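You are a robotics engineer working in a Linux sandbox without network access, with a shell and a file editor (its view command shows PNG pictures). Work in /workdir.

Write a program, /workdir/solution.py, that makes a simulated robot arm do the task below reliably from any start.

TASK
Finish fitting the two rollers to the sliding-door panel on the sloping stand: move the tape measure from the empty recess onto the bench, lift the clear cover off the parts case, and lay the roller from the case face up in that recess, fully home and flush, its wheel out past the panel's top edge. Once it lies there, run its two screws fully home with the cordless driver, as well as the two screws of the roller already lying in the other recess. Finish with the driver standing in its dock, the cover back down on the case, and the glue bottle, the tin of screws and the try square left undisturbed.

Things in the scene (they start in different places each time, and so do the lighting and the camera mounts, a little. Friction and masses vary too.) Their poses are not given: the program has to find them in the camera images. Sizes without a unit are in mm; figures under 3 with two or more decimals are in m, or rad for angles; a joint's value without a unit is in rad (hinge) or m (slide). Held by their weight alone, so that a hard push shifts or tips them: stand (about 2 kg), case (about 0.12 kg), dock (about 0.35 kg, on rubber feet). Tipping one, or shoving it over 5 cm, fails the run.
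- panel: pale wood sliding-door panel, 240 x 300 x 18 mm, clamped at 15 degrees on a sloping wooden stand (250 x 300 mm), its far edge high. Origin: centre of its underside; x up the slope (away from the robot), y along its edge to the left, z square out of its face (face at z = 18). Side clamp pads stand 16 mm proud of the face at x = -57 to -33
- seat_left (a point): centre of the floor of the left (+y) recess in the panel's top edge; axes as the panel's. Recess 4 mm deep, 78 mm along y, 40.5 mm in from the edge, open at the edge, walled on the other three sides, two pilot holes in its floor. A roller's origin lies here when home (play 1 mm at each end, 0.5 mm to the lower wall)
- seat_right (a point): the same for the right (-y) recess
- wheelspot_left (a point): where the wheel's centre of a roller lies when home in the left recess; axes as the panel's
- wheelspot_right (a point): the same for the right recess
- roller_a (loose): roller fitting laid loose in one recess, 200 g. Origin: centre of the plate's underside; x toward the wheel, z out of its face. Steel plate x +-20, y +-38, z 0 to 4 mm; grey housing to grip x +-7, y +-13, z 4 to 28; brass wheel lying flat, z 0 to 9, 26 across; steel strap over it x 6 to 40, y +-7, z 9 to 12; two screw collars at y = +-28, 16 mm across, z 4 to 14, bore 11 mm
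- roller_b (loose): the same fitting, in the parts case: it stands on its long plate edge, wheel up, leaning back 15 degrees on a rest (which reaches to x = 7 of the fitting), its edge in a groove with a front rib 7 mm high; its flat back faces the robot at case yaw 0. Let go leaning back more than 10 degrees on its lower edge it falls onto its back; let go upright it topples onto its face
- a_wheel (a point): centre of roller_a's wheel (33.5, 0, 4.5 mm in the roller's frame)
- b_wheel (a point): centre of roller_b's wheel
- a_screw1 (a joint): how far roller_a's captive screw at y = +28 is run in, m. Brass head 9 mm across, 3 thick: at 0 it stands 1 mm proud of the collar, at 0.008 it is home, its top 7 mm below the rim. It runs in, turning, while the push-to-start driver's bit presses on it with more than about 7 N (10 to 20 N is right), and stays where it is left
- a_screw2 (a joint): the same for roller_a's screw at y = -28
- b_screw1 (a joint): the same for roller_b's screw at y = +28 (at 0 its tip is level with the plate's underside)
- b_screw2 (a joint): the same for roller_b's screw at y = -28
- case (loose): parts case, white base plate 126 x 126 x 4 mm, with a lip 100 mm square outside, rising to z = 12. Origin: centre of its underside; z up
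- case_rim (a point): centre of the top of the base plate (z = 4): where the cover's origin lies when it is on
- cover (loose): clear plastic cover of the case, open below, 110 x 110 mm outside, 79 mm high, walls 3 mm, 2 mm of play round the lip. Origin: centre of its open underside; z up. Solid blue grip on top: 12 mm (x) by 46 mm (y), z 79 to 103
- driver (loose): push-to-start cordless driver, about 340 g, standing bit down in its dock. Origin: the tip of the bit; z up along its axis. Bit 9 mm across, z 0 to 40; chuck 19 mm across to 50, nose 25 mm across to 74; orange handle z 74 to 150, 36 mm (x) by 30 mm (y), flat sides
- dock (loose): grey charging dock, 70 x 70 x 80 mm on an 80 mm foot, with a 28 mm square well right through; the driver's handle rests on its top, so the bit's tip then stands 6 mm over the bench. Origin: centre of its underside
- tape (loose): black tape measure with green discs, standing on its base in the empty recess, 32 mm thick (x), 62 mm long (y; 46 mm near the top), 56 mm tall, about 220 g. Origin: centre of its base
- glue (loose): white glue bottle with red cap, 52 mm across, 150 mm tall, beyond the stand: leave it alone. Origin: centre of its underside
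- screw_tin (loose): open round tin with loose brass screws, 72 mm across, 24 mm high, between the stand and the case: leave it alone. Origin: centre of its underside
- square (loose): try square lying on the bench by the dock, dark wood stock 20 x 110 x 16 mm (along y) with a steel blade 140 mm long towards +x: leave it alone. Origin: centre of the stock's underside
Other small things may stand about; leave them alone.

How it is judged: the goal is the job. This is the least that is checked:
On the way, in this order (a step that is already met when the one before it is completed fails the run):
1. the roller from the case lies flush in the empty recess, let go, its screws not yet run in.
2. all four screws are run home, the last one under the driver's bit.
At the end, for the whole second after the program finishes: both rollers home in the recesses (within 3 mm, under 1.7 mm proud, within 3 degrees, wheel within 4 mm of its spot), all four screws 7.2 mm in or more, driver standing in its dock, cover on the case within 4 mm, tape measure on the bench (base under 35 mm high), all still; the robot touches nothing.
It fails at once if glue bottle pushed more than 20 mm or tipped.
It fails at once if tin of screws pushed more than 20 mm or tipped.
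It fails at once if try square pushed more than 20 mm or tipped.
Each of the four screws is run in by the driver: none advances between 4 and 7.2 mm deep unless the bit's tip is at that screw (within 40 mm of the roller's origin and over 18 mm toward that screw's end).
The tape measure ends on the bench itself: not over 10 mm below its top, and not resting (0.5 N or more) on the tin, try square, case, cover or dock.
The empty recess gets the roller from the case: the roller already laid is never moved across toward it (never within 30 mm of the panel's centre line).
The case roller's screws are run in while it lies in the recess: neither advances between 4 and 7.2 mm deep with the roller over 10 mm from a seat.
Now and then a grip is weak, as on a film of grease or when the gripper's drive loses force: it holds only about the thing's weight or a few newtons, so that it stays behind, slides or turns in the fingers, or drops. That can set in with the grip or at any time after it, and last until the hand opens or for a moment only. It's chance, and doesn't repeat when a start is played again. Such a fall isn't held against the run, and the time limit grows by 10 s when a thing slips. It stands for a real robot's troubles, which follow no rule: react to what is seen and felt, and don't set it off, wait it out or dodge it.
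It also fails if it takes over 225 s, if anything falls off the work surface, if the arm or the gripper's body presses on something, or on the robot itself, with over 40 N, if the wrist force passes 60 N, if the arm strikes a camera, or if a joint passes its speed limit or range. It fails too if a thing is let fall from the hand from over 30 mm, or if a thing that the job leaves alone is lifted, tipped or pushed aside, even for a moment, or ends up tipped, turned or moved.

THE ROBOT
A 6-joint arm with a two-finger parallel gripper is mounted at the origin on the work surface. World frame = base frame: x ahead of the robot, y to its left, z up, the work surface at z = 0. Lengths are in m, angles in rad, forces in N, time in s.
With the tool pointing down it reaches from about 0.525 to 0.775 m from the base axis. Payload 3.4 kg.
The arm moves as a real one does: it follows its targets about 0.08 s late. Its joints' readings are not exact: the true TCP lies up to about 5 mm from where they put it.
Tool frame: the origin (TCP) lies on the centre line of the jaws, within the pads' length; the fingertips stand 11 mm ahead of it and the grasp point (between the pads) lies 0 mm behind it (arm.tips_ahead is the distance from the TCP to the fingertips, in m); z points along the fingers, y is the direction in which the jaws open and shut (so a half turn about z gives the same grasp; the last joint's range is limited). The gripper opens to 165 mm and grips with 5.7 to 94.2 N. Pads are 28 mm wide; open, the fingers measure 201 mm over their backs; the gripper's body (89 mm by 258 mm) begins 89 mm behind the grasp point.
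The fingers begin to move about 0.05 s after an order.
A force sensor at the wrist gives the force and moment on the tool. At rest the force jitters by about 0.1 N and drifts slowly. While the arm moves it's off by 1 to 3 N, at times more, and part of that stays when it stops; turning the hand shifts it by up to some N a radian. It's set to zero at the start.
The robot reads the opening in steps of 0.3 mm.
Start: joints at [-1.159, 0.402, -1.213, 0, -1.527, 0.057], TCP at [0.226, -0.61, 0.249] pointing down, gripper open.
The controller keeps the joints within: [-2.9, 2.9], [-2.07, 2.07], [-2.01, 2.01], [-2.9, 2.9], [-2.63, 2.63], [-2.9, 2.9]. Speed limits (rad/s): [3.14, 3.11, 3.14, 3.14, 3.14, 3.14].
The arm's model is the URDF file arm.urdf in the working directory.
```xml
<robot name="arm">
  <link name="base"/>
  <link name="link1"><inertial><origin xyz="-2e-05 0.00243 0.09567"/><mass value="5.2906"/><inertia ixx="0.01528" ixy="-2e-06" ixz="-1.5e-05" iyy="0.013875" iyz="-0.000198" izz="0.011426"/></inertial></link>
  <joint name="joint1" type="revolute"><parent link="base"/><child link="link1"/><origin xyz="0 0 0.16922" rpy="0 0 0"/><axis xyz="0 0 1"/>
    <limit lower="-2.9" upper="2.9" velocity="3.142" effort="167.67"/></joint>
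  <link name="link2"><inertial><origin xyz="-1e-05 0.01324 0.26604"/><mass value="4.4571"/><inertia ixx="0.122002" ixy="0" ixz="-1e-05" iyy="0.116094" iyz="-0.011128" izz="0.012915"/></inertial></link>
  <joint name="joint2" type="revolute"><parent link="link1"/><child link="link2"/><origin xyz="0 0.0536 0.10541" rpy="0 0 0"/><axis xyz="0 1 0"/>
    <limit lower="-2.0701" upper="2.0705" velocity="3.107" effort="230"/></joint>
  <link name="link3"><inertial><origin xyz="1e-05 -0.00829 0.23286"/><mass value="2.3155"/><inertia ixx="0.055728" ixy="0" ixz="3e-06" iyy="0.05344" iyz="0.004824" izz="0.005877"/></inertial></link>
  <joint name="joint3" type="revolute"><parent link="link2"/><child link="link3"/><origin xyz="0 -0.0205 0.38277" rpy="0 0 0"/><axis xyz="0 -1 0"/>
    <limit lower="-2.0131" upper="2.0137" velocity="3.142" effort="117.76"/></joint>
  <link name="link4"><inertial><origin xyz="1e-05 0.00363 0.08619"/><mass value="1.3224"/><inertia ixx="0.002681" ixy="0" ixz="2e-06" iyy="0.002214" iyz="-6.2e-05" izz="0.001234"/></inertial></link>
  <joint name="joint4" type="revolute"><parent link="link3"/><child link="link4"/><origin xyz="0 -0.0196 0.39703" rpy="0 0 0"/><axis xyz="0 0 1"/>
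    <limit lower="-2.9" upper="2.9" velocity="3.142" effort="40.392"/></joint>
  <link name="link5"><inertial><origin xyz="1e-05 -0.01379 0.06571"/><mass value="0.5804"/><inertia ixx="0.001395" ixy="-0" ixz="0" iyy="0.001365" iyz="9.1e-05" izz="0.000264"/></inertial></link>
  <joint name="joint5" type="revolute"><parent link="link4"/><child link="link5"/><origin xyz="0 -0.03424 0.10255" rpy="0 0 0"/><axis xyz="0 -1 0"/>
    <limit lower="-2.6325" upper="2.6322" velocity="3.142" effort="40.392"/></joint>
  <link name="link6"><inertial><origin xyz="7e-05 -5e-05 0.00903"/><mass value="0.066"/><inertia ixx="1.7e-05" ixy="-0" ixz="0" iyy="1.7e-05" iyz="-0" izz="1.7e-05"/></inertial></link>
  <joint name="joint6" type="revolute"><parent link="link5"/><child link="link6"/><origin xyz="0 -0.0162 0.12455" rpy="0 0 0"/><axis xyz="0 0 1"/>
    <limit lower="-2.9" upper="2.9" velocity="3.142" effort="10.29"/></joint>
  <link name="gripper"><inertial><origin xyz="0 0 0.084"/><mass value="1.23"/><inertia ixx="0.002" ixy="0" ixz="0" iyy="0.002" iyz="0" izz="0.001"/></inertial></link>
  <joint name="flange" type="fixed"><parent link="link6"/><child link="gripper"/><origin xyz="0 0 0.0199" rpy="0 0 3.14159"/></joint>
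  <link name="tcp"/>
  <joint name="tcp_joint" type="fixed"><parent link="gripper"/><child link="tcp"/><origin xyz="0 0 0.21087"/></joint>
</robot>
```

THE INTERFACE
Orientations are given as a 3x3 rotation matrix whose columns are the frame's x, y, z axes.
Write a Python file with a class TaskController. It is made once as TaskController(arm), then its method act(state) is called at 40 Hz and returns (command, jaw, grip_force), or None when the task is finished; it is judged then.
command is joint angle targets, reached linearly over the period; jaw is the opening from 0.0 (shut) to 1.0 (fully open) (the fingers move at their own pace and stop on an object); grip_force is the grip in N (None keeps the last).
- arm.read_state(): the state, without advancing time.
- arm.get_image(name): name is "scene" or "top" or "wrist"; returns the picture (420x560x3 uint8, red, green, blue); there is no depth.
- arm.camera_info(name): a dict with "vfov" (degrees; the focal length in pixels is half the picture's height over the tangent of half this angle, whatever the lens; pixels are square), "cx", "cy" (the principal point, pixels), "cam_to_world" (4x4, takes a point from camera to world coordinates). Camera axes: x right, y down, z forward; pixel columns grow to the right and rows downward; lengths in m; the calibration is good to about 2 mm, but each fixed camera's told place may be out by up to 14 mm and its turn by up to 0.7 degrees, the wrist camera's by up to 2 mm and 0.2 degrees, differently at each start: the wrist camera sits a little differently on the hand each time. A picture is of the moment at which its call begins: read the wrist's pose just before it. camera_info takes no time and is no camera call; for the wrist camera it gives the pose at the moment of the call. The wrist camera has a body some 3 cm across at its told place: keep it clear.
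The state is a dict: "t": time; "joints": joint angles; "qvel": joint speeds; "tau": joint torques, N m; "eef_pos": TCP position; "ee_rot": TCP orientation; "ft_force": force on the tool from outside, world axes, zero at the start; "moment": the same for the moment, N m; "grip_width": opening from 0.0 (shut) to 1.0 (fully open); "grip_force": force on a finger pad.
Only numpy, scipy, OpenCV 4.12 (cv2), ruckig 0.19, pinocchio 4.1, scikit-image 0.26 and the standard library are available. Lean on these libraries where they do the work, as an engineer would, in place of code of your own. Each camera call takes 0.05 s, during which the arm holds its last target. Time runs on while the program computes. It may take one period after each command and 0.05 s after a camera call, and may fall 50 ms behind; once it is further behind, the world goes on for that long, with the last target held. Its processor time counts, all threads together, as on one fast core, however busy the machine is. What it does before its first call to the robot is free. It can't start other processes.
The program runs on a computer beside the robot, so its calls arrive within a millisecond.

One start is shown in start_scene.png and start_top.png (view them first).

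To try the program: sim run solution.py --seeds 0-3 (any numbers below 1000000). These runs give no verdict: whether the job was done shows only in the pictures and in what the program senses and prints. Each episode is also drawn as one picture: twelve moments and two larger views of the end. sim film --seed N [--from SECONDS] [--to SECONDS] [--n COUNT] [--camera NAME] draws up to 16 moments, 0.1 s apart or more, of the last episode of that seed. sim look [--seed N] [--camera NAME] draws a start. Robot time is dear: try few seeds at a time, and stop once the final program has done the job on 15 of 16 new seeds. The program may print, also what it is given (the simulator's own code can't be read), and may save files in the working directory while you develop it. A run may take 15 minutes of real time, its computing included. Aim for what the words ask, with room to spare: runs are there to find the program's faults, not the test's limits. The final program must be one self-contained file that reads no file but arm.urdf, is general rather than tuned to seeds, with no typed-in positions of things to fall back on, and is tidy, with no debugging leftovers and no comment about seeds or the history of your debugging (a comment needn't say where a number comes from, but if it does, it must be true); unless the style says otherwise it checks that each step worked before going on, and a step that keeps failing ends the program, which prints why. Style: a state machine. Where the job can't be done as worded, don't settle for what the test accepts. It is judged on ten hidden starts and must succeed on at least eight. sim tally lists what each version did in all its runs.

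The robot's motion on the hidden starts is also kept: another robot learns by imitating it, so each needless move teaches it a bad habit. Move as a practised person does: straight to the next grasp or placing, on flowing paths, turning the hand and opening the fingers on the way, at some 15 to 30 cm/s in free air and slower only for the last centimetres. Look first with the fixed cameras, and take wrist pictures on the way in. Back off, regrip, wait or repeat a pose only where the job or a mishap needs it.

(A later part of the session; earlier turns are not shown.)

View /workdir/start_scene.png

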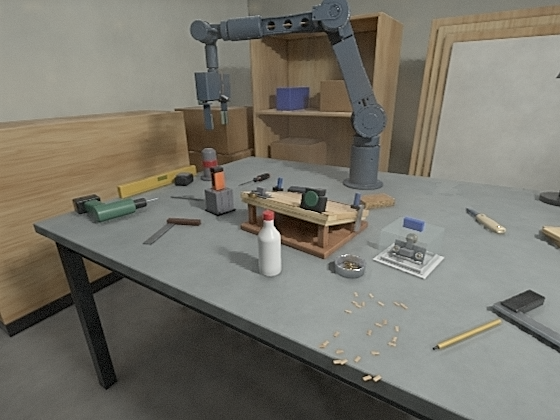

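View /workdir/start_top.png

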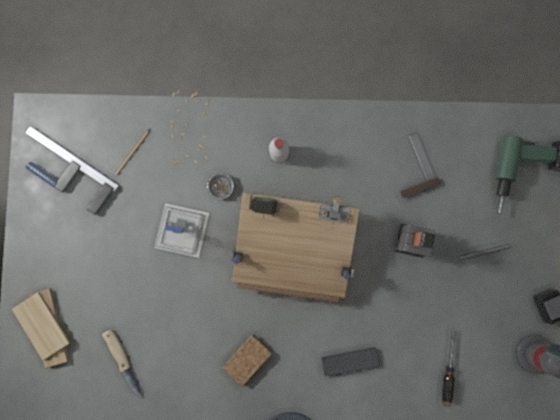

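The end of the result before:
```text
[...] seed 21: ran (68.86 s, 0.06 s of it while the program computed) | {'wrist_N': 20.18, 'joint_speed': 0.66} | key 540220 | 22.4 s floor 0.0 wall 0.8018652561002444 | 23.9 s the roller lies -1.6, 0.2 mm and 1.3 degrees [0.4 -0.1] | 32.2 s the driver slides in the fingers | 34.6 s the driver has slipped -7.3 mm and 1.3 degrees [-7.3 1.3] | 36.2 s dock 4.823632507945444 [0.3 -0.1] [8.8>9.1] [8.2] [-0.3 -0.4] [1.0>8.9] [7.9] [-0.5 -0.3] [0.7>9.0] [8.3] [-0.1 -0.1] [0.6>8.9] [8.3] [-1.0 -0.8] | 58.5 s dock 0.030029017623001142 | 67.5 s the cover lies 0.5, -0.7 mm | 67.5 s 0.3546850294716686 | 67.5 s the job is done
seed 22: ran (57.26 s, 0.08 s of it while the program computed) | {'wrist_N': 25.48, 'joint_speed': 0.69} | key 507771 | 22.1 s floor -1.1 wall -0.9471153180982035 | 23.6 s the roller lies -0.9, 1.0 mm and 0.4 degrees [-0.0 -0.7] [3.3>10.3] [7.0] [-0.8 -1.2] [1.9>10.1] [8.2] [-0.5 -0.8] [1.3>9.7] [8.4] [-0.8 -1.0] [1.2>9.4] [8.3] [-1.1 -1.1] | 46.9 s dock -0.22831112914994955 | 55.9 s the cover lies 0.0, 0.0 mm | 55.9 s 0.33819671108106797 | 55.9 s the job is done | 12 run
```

```bash
cd /workdir; wc -l src/*; cat src/a_motion.py src/d_things.py
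```

```bash
cd /workdir; cat src/f_task.py
```

```bash
cd /workdir; cat src/e_robot.py src/z_dev.py t2.py probe.py ed.py sum.py
```

```text
  184 src/a_motion.py
   57 src/b_servo.py
  207 src/c_vision.py
  301 src/d_things.py
  175 src/e_robot.py
  616 src/f_task.py
   41 src/z_dev.py
 1581 total
"""Fits a roller to a sliding-door panel and screws both of its rollers down.

The top camera finds things roughly. On the way in to each grasp or placing, an edge model
is fitted to a wrist picture, and the last millimetres are felt with the force sensor.
TaskController, at the end of the file, is the state machine.
"""

import contextlib

import cv2
import numpy as np
import pinocchio as pin
from scipy import ndimage
from scipy.spatial import ConvexHull

cv2.setNumThreads(1)

MM = 1e-3
DEG = np.pi / 180
PERIOD = 0.025
JAW_SPAN = 165 * MM
JOINT_RANGE = np.array([2.9, 2.07, 2.01, 2.9, 2.63, 2.9])
JOINT_SPEED = 2.2
SHOULDER_HEIGHT, WRIST_TO_TCP = 0.2746, 0.3553
ARM_SPAN = np.array([0.503, 0.879])
EX, EY, EZ = np.eye(3)
DOWN = np.diag([1.0, -1.0, -1.0])


class Failure(Exception):
    """The job cannot go on."""


class Mishap(Exception):
    """A step went wrong in a way that may be put right."""


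class WeakGrip(Mishap):
    """The fingers lost their force before the thing had left its place."""


# ---------------------------------------------------------------- geometry

def rot(vector):
    return pin.exp3(np.asarray(vector, float))


def frame(position=(0, 0, 0), rotation=np.eye(3)):
    T = np.eye(4)
    T[:3, :3], T[:3, 3] = rotation, position
    return T


def offset(x=0, y=0, z=0):
    """A translation, in mm."""
    return frame(np.array([x, y, z]) * MM)


def turn(axis, angle):
    return frame(rotation=rot(axis * angle))


def inverse(T):
    return frame(-T[:3, :3].T @ T[:3, 3], T[:3, :3].T)


def apply(T, points):
    return np.asarray(points) @ T[:3, :3].T + T[:3, 3]


def yaw_of(T):
    """Heading of a frame, taken from its y axis so that pitch does not matter."""
    return np.arctan2(-T[0, 1], T[1, 1])


def turned(T, degrees):
    return [T @ turn(EZ, angle * DEG) for angle in degrees]


def at_height(T, z):
    return frame((T[0, 3], T[1, 3], z * MM), T[:3, :3])


def seen_from(reference, T):
    """Where a frame's origin lies in another frame, in mm."""
    return apply(inverse(reference), T[:3, 3]) / MM


def wrap(angle):
    return (angle + np.pi) % (2 * np.pi) - np.pi


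# ---------------------------------------------------------------- motion

def to_coords(T):
    """Hand pose as (x, y, z, tilt x, tilt y, spin), the spin unwound as joint 6 needs it."""
    axis = np.cross(-EZ, T[:3, 2])
    sine = np.linalg.norm(axis)
    tilt = axis * (np.arctan2(sine, -T[2, 2]) / max(sine, 1e-12))
    level = rot(-tilt) @ T[:3, :3]
    azimuth = np.arctan2(T[1, 3], T[0, 3])
    spin = azimuth + wrap(np.arctan2(level[1, 0], level[0, 0]) - azimuth)
    return np.r_[T[:3, 3], tilt[:2], spin]


def from_coords(c):
    return frame(c[:3], rot([c[3], c[4], 0]) @ rot(EZ * c[5]) @ DOWN)


def within_reach(c):
    """The coordinates moved in or out, if need be, so that the elbow can span shoulder to wrist."""
    wrist = apply(from_coords(c), -WRIST_TO_TCP * EZ) - SHOULDER_HEIGHT * EZ
    radius = np.linalg.norm(wrist[:2])
    allowed = np.clip(radius, *np.sqrt(np.maximum(ARM_SPAN ** 2 - wrist[2] ** 2, 0)))
    return c + np.r_[wrist[:2] * (allowed / radius - 1), 0, 0, 0, 0]


class Kinematics:
    def __init__(self):
        self.model = pin.buildModelFromUrdf("arm.urdf")
        self.data = self.model.createData()
        self.tcp = self.model.getFrameId("tcp")

    def forward(self, q):
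        pin.framesForwardKinematics(self.model, self.data, q)
        return self.data.oMf[self.tcp].homogeneous.copy()

    def gravity(self, q):
        return pin.computeGeneralizedGravity(self.model, self.data, q)

    def point_jacobian(self, q, point):
        """Jacobian of a point given in the hand's frame."""
        J = pin.computeFrameJacobian(self.model, self.data, q, self.tcp, pin.LOCAL_WORLD_ALIGNED)
        return J[:3] - pin.skew(self.forward(q)[:3, :3] @ point) @ J[3:]

    def margin(self, T):
        """How far (rad) a pose is from a joint limit or a straight elbow; negative if out of reach."""
        c = to_coords(T)
        azimuth = np.arctan2(c[1], c[0])
        q = self.solve(T, np.array([azimuth, 0.6, -1.2, 0, -1.4, azimuth - c[5]]))
        return -1.0 if q is None else min(-q[2], *(3 * (JOINT_RANGE - np.abs(q))))

    def solve(self, T, q):
        """Joint angles near q that give the hand pose T, or None if it is out of reach."""
        for _ in range(30):
            now = self.forward(q)
            error = np.r_[T[:3, 3] - now[:3, 3], pin.log3(T[:3, :3] @ now[:3, :3].T)]
            if np.abs(error).max() < 2e-6:
                return q if (np.abs(q) < JOINT_RANGE - 0.02).all() and q[2] < -0.1 else None
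            J = pin.computeFrameJacobian(self.model, self.data, q, self.tcp, pin.LOCAL_WORLD_ALIGNED)
            step = np.linalg.solve(J.T @ J + 1e-6 * np.eye(6), J.T @ error)
            q = q + step * min(1.0, 0.4 / np.abs(step).max())
        return None


class Path:
    """Straight legs between hand poses, overlapped in time so that the corners are rounded."""

    ACCELERATION = 0.9
    TURN_RATE = 1.9

    def __init__(self, start, legs):
        knots = [start] + [to_coords(T) for T, _ in legs]
        self.start, self.legs, self.duration = knots[0], [], 0.0
        last_ramp = 0.0
        for delta, (_, speed) in zip(np.diff(knots, axis=0), legs):
            length, angle = np.linalg.norm(delta[:3]), np.linalg.norm(delta[3:] * [2, 2, 1])
            effort = max(length, 0.12 * angle, 1e-5) / self.ACCELERATION
            cruise = max(length / speed, angle / self.TURN_RATE, np.sqrt(effort), 0.1)
            ramp = min(cruise, max(effort / cruise, 0.25))
            begin = self.duration - min(ramp, last_ramp)
            self.legs.append((begin, cruise, ramp, delta))
            self.duration, last_ramp = begin + cruise + ramp, ramp

    @staticmethod
    def _run_up(t, ramp):
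        """Distance covered by time t when speeding up smoothly to unit speed."""
        u = min(max(t / ramp, 0.0), 1.0)
        return ramp * (u ** 3 - u ** 4 / 2) + max(t - ramp, 0.0)

    def at(self, t):
        return self.start + sum(
            delta * (self._run_up(t - begin, ramp) - self._run_up(t - begin - cruise, ramp)) / cruise
            for begin, cruise, ramp, delta in self.legs)


# ---------------------------------------------------------------- the things

SLOPE = turn(EY, -15 * DEG)
STAND_HEIGHT = 116      # mm, to the top edge of the panel's face
SEAT_SPACING = 90       # mm, from the panel's centre line to a recess
ROLLER_IN_CASE = offset(2, 0, 24) @ turn(EZ, np.pi) @ turn(EY, -75 * DEG)
COVER_ON_CASE = offset(z=4)
DRIVER_IN_DOCK = offset(z=6)

# Boxes with rounded edges are modelled a little undersize, as they appear.
ROLLER = (Model().box((-20, 20), (-38, 38), (0, 4)).box((-7, 7), (-13, 13), (4, 28))
          .box((6, 40), (-7, 7), (9, 12)).cylinder(33.5, 0, (1, 8), 12.8)
          .cylinder(0, 28, (4, 14), 8).circle((0, 28, 15), 4.5)
          .cylinder(0, -28, (4, 14), 8).circle((0, -28, 15), 4.5))
PANEL = Model(5).rectangle((-240, 0), (-150, 150), 0)       # origin: middle of the face's top edge
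PILOT_HOLES = Model(0.5).circle((0, 28, 0), 3.5).circle((0, -28, 0), 3.5)
RECESS = Model(3).rectangle((-20.5, 20), (-39, 39), 0).include(PILOT_HOLES)
TAPE = Model(3).box((-14.3, 14.3), (-30, 30), (0, 40)).box((-14.3, 14.3), (-21.5, 21.5), (40, 56))
CASE = Model(3).rectangle((-63, 63), (-63, 63), 4)
COVER_GRIP = Model().box((-5.5, 5.5), (-22.5, 22.5), (79.5, 102.5))
COVER = Model(8).wires((-55, 55), (-55, 55), (0, 79)).include(COVER_GRIP)
DOCK = (Model(3).box((-34.8, 34.8), (-34.8, 34.8), (4, 80)).rectangle((-40, 40), (-40, 40), 4)
        .rectangle((-14, 14), (-14, 14), 80))
HANDLE = (Model(3).box((-17.5, 17.5), (-14.5, 14.5), (77, 150)).rectangle((-18.3, 18.3), (-15, 15), 136)
          .line((18.3, -8, 136), (18.3, -8, 90.5), (18.3, 8, 90.5), (18.3, 8, 136))
          .line((-18.3, -8, 136), (-18.3, -8, 90.5), (-18.3, 8, 90.5), (-18.3, 8, 136)))
DRIVER = (Model().line((0, 4, 3), (0, 4, 40)).line((0, -4, 3), (0, -4, 40))
          .line((4, 0, 3), (4, 0, 40)).line((-4, 0, 3), (-4, 0, 40))
          .cylinder(0, 0, (40, 50), 9.5).cylinder(0, 0, (51, 74), 12).include(HANDLE))
CLOSED_CASE = Model().include(CASE).include(COVER_GRIP, (0, 0, 4))
FULL_DOCK = Model().include(DOCK).include(HANDLE, (0, 0, 6))

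FROM_ABOVE = frame(rotation=DOWN)
TAPE_GRASP = offset(z=34) @ FROM_ABOVE
COVER_GRASP = offset(z=94) @ FROM_ABOVE
DRIVER_GRASP = offset(z=102) @ FROM_ABOVE


def roller_grasp(lean):
    """The hand on the housing, leaning toward the wheel, the pads' corners just above the collars."""
    share = np.clip(lean / 30, -1, 1)
    rise = 14 * (1 - abs(share)) * np.sin(abs(lean) * DEG)
    return offset(1, 0, 16.5 + rise) @ turn(EY, lean * DEG) @ FROM_ABOVE @ offset(-14 * share, 0, -11)


def grasps_round(centre, width, leans, back=0):
    """(grasp, width) pairs with the jaws along a frame's y axis, leaning from its z axis."""
    return [(T, width) for lean in leans
            for T in turned(centre @ turn(EY, lean * DEG) @ offset(z=back) @ FROM_ABOVE, (0, 180))]


def set_down(model, T):
    """The pose T, raised or lowered until the model rests on z = 0."""
    return frame((0, 0, -apply(T, model.points)[:, 2].min())) @ T


class Thing:
    """Something the robot carries: what it is like, where it lies, and how it is held."""

    def __init__(self, name, model, centre, weight, force, paints, grasps):
        self.name, self.model, self.weight, self.force, self.grasps = name, model, weight, force, grasps
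        self.centre = np.array(centre) * MM
        self.paints = {colour: np.array(points) * MM for colour, points in paints.items()}
        self.rests = self._resting_poses()
        self.pose = None        # where it last lay
        self.held = None        # its pose in the hand

    def outline(self):
        return apply(self.pose, self.model.points)

    def _resting_poses(self):
        """The ways it can lie on a level surface, its centre of mass over the origin."""
        rests, hull = [], ConvexHull(self.model.points)
        a, b, c = hull.points[hull.simplices.T]
        for normal in hull.equations[np.argsort(-np.linalg.norm(np.cross(b - a, c - a), axis=1)), :3]:
            if all(T[2, :3] @ normal > -0.98 for T in rests):
                rotation = pin.Quaternion.FromTwoVectors(normal, -EZ).matrix()
                T = set_down(self.model, frame(-rotation @ self.centre, rotation))
                points = apply(T, self.model.points) / MM
                support = cv2.convexHull(points[points[:, 2] < 1.0, :2].astype(np.float32))
                if cv2.pointPolygonTest(support, (0, 0), True) > 0:
                    rests.append(T)
        return rests


def carried_things():
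    quarter, leans, all_round = turn(EZ, 90 * DEG), range(-60, 61, 15), range(0, 360, 15)
    return (Thing("tape measure", TAPE, (0, 0, 26), 2.2, 50,
                  {"dark": [(x, y, z) for x in (-9, 9) for y in (-22, 0, 22) for z in (6, 38)]},
                  grasps_round(offset(z=26), 62, all_round) + grasps_round(offset(z=28) @ quarter, 32, all_round)),
            Thing("cover", COVER, (0, 0, 52), 1.0, 50,
                  {"blue": [(0, y, z) for y in (-18, 0, 18) for z in (93, 100)]},
                  grasps_round(offset(z=99), 46, leans) + grasps_round(offset(z=99) @ quarter, 12, leans)),
            Thing("roller", ROLLER, (5, 0, 8), 2.0, 90,
                  {"brass": [(x, y, 6) for x, y in ((31, 10), (37, 10), (43.5, 0), (37, -10), (31, -10))],
                   "steel": [(x, y, 2) for x in (-15, 15) for y in (-33, -16, 0, 16, 33)]},
                  [(roller_grasp(lean), 26) for lean in range(-15, 61, 15)]
                  + grasps_round(offset(5, 0, 3), 76, all_round, 3)
                  + grasps_round(offset(0, 33, 3) @ quarter, 40, all_round)
                  + grasps_round(offset(0, -33, 3) @ quarter, 40, all_round)),
            Thing("driver", DRIVER, (0, 0, 100), 3.3, 90,
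                  {"orange": [(x, y, z) for x in (-12, 12) for y in (-11, 11) for z in (84, 105, 128)],
                   "dark": [(0, 0, z) for z in (45, 55, 62, 146)]},
                  grasps_round(offset(z=105), 30, leans, 9) + grasps_round(offset(z=105) @ quarter, 36, leans, 9)))


# ---------------------------------------------------------------- finding things

def fit(view, name, model, guesses, reach, spread, least=0.35):
    """The pose of a model that lies within reach (mm) of one of the guesses."""
    share, T = view.refine(model, view.search(model, guesses, reach * MM)[0][1], spread)
    if share < least:
        raise Mishap(f"the {name} is not seen where it should be")
    return T


def mount_error(view, hand, opening):
    """The correction to the wrist camera's told pose that puts the open fingers where they are seen."""
    outline = Model().line((44.5, -15, -132.7), (44.5, 35, -132.7))
    for side in (-1, 1):
        pad, back = side * opening / 2, side * (opening / 2 + 18.2)
        outline.line((13, pad + side, 11), (13, pad + 7 * side, 11)).line((-12.6, pad, 0), (-12.6, pad, -35))
        outline.line((14, back - 7 * side, 11), (14, back, 11), (14, back, -20))
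    view.screens = []
    share, seen = view.refine(outline, hand, (1.5, 1.5, 1.5, 0.1, 0.1, 0.1), (12, 8, 5, 3, 2, 2))
    return inverse(view.pose) @ hand @ inverse(seen) @ view.pose if share > 0.4 else np.eye(4)


def tints(top):
    """Red, green and blue shares of each pixel; the bench, and all beyond reach, is neutral."""
    angles = np.linspace(-90, 90, 19) * DEG
    rim = top.project(0.85 * np.c_[np.cos(angles), np.sin(angles), 0 * angles])
    near = cv2.fillPoly(np.zeros(top.image.shape[:2], np.uint8), [rim.astype(np.int32)], 1) > 0
    balanced = top.smooth / np.median(top.smooth[::8, ::8][near[::8, ::8]], axis=0) + 0.05
    balanced[~near] = 1
    return cv2.split(balanced / cv2.transform(balanced, np.ones((1, 3)))[..., None])


def blobs(mask, least):
    """The pixels of each patch of the mask, largest first."""
    _, labels, stats, _ = cv2.connectedComponentsWithStats(mask.astype(np.uint8))
    return [np.argwhere(labels[y:y + h, x:x + w] == k)[:, ::-1] + (x, y)
            for k in np.argsort(-stats[:, 4]) for x, y, w, h, area in [stats[k]] if k and area >= least]


def silhouette(view, points):
    hull = cv2.convexHull(view.project(points).astype(np.int32))
    return cv2.fillConvexPoly(np.zeros(view.image.shape[:2], np.uint8), hull, 1)


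def find_panel(top, wood):
    patches = blobs(wood, 4000)
    if not patches:
        raise Failure("the panel is not in the top picture")
    middle = offset(z=STAND_HEIGHT - 120 * np.sin(15 * DEG))
    centre, _, angle = cv2.minAreaRect(top.onto_plane(patches[0], middle)[:, :2].astype(np.float32))
    yaws = (angle + 45) % 90 - 45 + np.array([-2, 0, 2])
    guesses = [T @ SLOPE @ offset(120) for T in turned(frame((*centre, 0)) @ middle, yaws)]
    return top.refine(PANEL, top.search(PANEL, guesses, 0.02)[0][1], (10, 10, 2, 0, 0, 2))[1]


def find_by_colour(top, name, mask, height, model):
    """The upright thing that fits best under one of the coloured patches, seen at a height (mm)."""
    found = []
    for patch in [patch for patch in blobs(mask, 15) if len(patch) < 250][:8]:
        spot = top.onto_plane(patch.mean(0), offset(z=height)) * [1, 1, 0]
        found += top.search(model, turned(frame(spot), range(-32, 33, 8)), 0.015)[:1]
    if not found:
        raise Failure(f"the {name} is not in the top picture")
    return top.refine(model, max(found, key=lambda item: item[0])[1], (10, 10, 0, 0, 0, 5), (2, 2, 2))[1]


def find_fixtures(top):
    """Rough poses of the panel, the case and the dock."""
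    red, green, blue = tints(top)
    panel = find_panel(top, red - blue > 0.08)
    aside = silhouette(top, apply(panel, PANEL.points * [1.15, 1.05, 1])) == 0
    return (panel, find_by_colour(top, "case", aside & (blue - red > 0.1), 95, CLOSED_CASE),
            find_by_colour(top, "driver", aside & (red - green > 0.06) & (green > blue), 120, FULL_DOCK))


def shows_driver(top, pose):
    """Whether the top picture has orange where the driver's handle should be."""
    red, green, blue = top.smooth[silhouette(top, apply(pose, HANDLE.points)) > 0].T
    return np.count_nonzero(red - green > 0.05 * (red + green + blue)) > 25


def slipped_by(slide, pitch):
    """A slide (mm) along the fingers and a turn (degrees) between them, in the hand's frame."""
    return turn(EY, pitch * DEG) @ offset(z=slide)


def driver_slip(view, hand):
    """The (slide, pitch) from the usual grasp at which the orange arch on the handle is seen."""
    orange = view.colours()["orange"]
    arch = [(14, 135), (14, 75.5), (-14, 75.5), (-14, 135), (-8, 135), (-8, 90), (8, 90), (8, 135), (14, 135)]
    edge = Model().line(*[(18, y, z) for y, z in arch])
    inward = np.cross(edge.tangents, EX) * [0, 1.2, 3] * MM
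    weights = 1 + 5 * np.abs(edge.tangents[:, 1])
    probes = apply(inverse(DRIVER_GRASP), np.vstack([edge.points + inward, edge.points - inward]))
    best = np.zeros(2)
    for grid in (np.mgrid[-24:42:2, -16:17:2], np.mgrid[-3:3.1:0.5, -3:3.1:0.5]):
        slips = best + grid.reshape(2, -1).T
        pixels = view.project(np.array([apply(hand @ slipped_by(*slip), probes) for slip in slips]))
        contrast = cv2.remap(orange, pixels.astype(np.float32), None, cv2.INTER_LINEAR) @ np.r_[weights, -weights]
        best = np.average(slips, 0, np.exp(80 * (contrast - contrast.max()) / weights.sum()))
    return best


def new_outlines(before, after, accounted_for):
    """The pixels round which most edges have appeared since an earlier picture, strongest first."""
    old, new = (cv2.morphologyEx(np.log(view.smooth + 20), cv2.MORPH_GRADIENT, np.ones((3, 3))).max(2)
                for view in (before, after))
    fresh = np.clip(new - old - 0.08, 0, 0.3)
    for points in accounted_for:
        fresh[cv2.dilate(silhouette(after, points), np.ones((11, 11))) > 0] = 0
    fresh = cv2.GaussianBlur(fresh, (0, 0), 9)
    peaks = np.argwhere((fresh == cv2.dilate(fresh, np.ones((31, 31)))) & (fresh > 0.003))
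    return sorted((peak[::-1] for peak in peaks), key=lambda pixel: -fresh[pixel[1], pixel[0]])


def find_fallen(view, thing, surface, twin):
    """(likeness, pose) of a thing that is where it was, or lies any way up near a surface's origin."""
    model, colours = thing.model, view.colours()
    paints = [(colours[name], points) for name, points in thing.paints.items()]

    def likeness(T):
        return view.search(model, [T], 0, paints)[0][0]

    def settle(T):
        return view.refine(model, T, (6, 6, 6, 6, 6, 6), (6, 4, 3, 3, 2, 2))[1]

    guesses = [view.search(model, turned(thing.pose, range(-24, 25, 8)), 0.01, paints)[0][1]]
    fallen = [T @ rest for T in turned(surface, range(0, 360, 10)) for rest in thing.rests]
    guesses += [surface @ set_down(model, inverse(surface) @ T) for _, T in view.search(model, fallen, 0.06, paints)[:10]]
    poses = [settle(T) for T in guesses
             if np.linalg.norm(seen_from(surface, T)) < 180 and np.linalg.norm(seen_from(twin, T)) > 20]
    if not poses:
        return 0.0, thing.pose

    # It may be propped on something, so try tipping the best pose a little each way.
    best, pivot = max(poses, key=likeness), frame(thing.centre)
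    tipped = [best @ pivot @ turn(axis, angle * DEG) @ inverse(pivot) for axis in np.eye(3) for angle in (-16, -6, 6, 16)]
    best = max([best] + [settle(T) for _, T in view.search(model, [best] + tipped, 0.008, paints)[:5]], key=likeness)
    return likeness(best), best


class Bench:
    """A map of how high things stand on the bench."""

    CELL = 0.005
    CORNER = np.array([0.0, -0.85])

    def __init__(self, top, panel):
        cells = np.stack(np.mgrid[:190, :340], -1)
        self.places = np.dstack([self.CORNER + self.CELL * cells, np.zeros(cells.shape[:2])])
        plan = cv2.remap(top.smooth, top.project(self.places).astype(np.float32), None, cv2.INTER_LINEAR)
        contrast = cv2.morphologyEx(np.log(plan + 10), cv2.MORPH_GRADIENT, np.ones((3, 3))).max(2)
        outlines = cv2.morphologyEx((contrast > 0.17).astype(np.uint8), cv2.MORPH_CLOSE, np.ones((9, 9)))
        self.clutter = (outlines > 0) | (plan.max(2) == 0)
        self.layers = {}
        self.put("stand", panel @ offset(-120), 122, 152, 1)
        face = (panel[:3, 3] - self.places) @ panel[:3, 2] / panel[2, 2]
        self.layers["stand"] = np.where(self.layers["stand"] > 0, face, 0)
        self.put("left clamp", panel @ offset(-175, 145), 20, 18, 130)
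        self.put("right clamp", panel @ offset(-175, -145), 20, 18, 130)
        red, green, _ = tints(top)
        for cap in blobs(red - green > 0.14, 15)[:1]:
            self.put("glue bottle", frame(top.onto_plane(cap.mean(0), offset(z=145))), 28, 28, 150)

    def put(self, name, T, half_x, half_y, height):
        local = apply(inverse(frame(T[:3, 3]) @ turn(EZ, yaw_of(T))), self.places) / MM
        self.layers[name] = height * MM * ((np.abs(local[..., 0]) < half_x) & (np.abs(local[..., 1]) < half_y))

    def heights(self, without):
        return np.max([layer for name, layer in self.layers.items() if name != without], 0)

    def taken(self, without):
        return self.clutter | (self.heights(without) > 0)

    def under(self, layer, points):
        return ndimage.map_coordinates(layer, ((points[:, :2] - self.CORNER) / self.CELL).T, order=0)

    def clearance(self, heights, hand, opening):
        """The least height of the hand, with its fingers and camera, over what stands beneath it."""
        points = [(x, side * (opening / 2 + y), z)
                  for x in (-14, 14) for side in (-1, 1) for y in (0, 18) for z in (11, -30)]
        points += [(x, y, -82) for x in (-50, 0, 50) for y in range(-140, 141, 20)] + [(105, 10, -170)]
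        points = apply(hand, np.array(points) * MM)
        return (points[:, 2] - self.under(heights, points)).min()

    def free_spots(self, name, near, radius):
        """Places within reach that have room (mm) for a thing, those near a pose first."""
        room = ndimage.distance_transform_edt(~self.taken(without=name)) * self.CELL - radius * MM
        reach = np.linalg.norm(self.places, axis=2)
        usable = (room > 0) & (reach > 0.5) & (reach < 0.75)
        places = self.places[usable]
        cost = np.linalg.norm(places[:, :2] - near[:2, 3], axis=1) + 4 * np.maximum(0.015 - room[usable], 0)
        return places[np.argsort(cost)]
```

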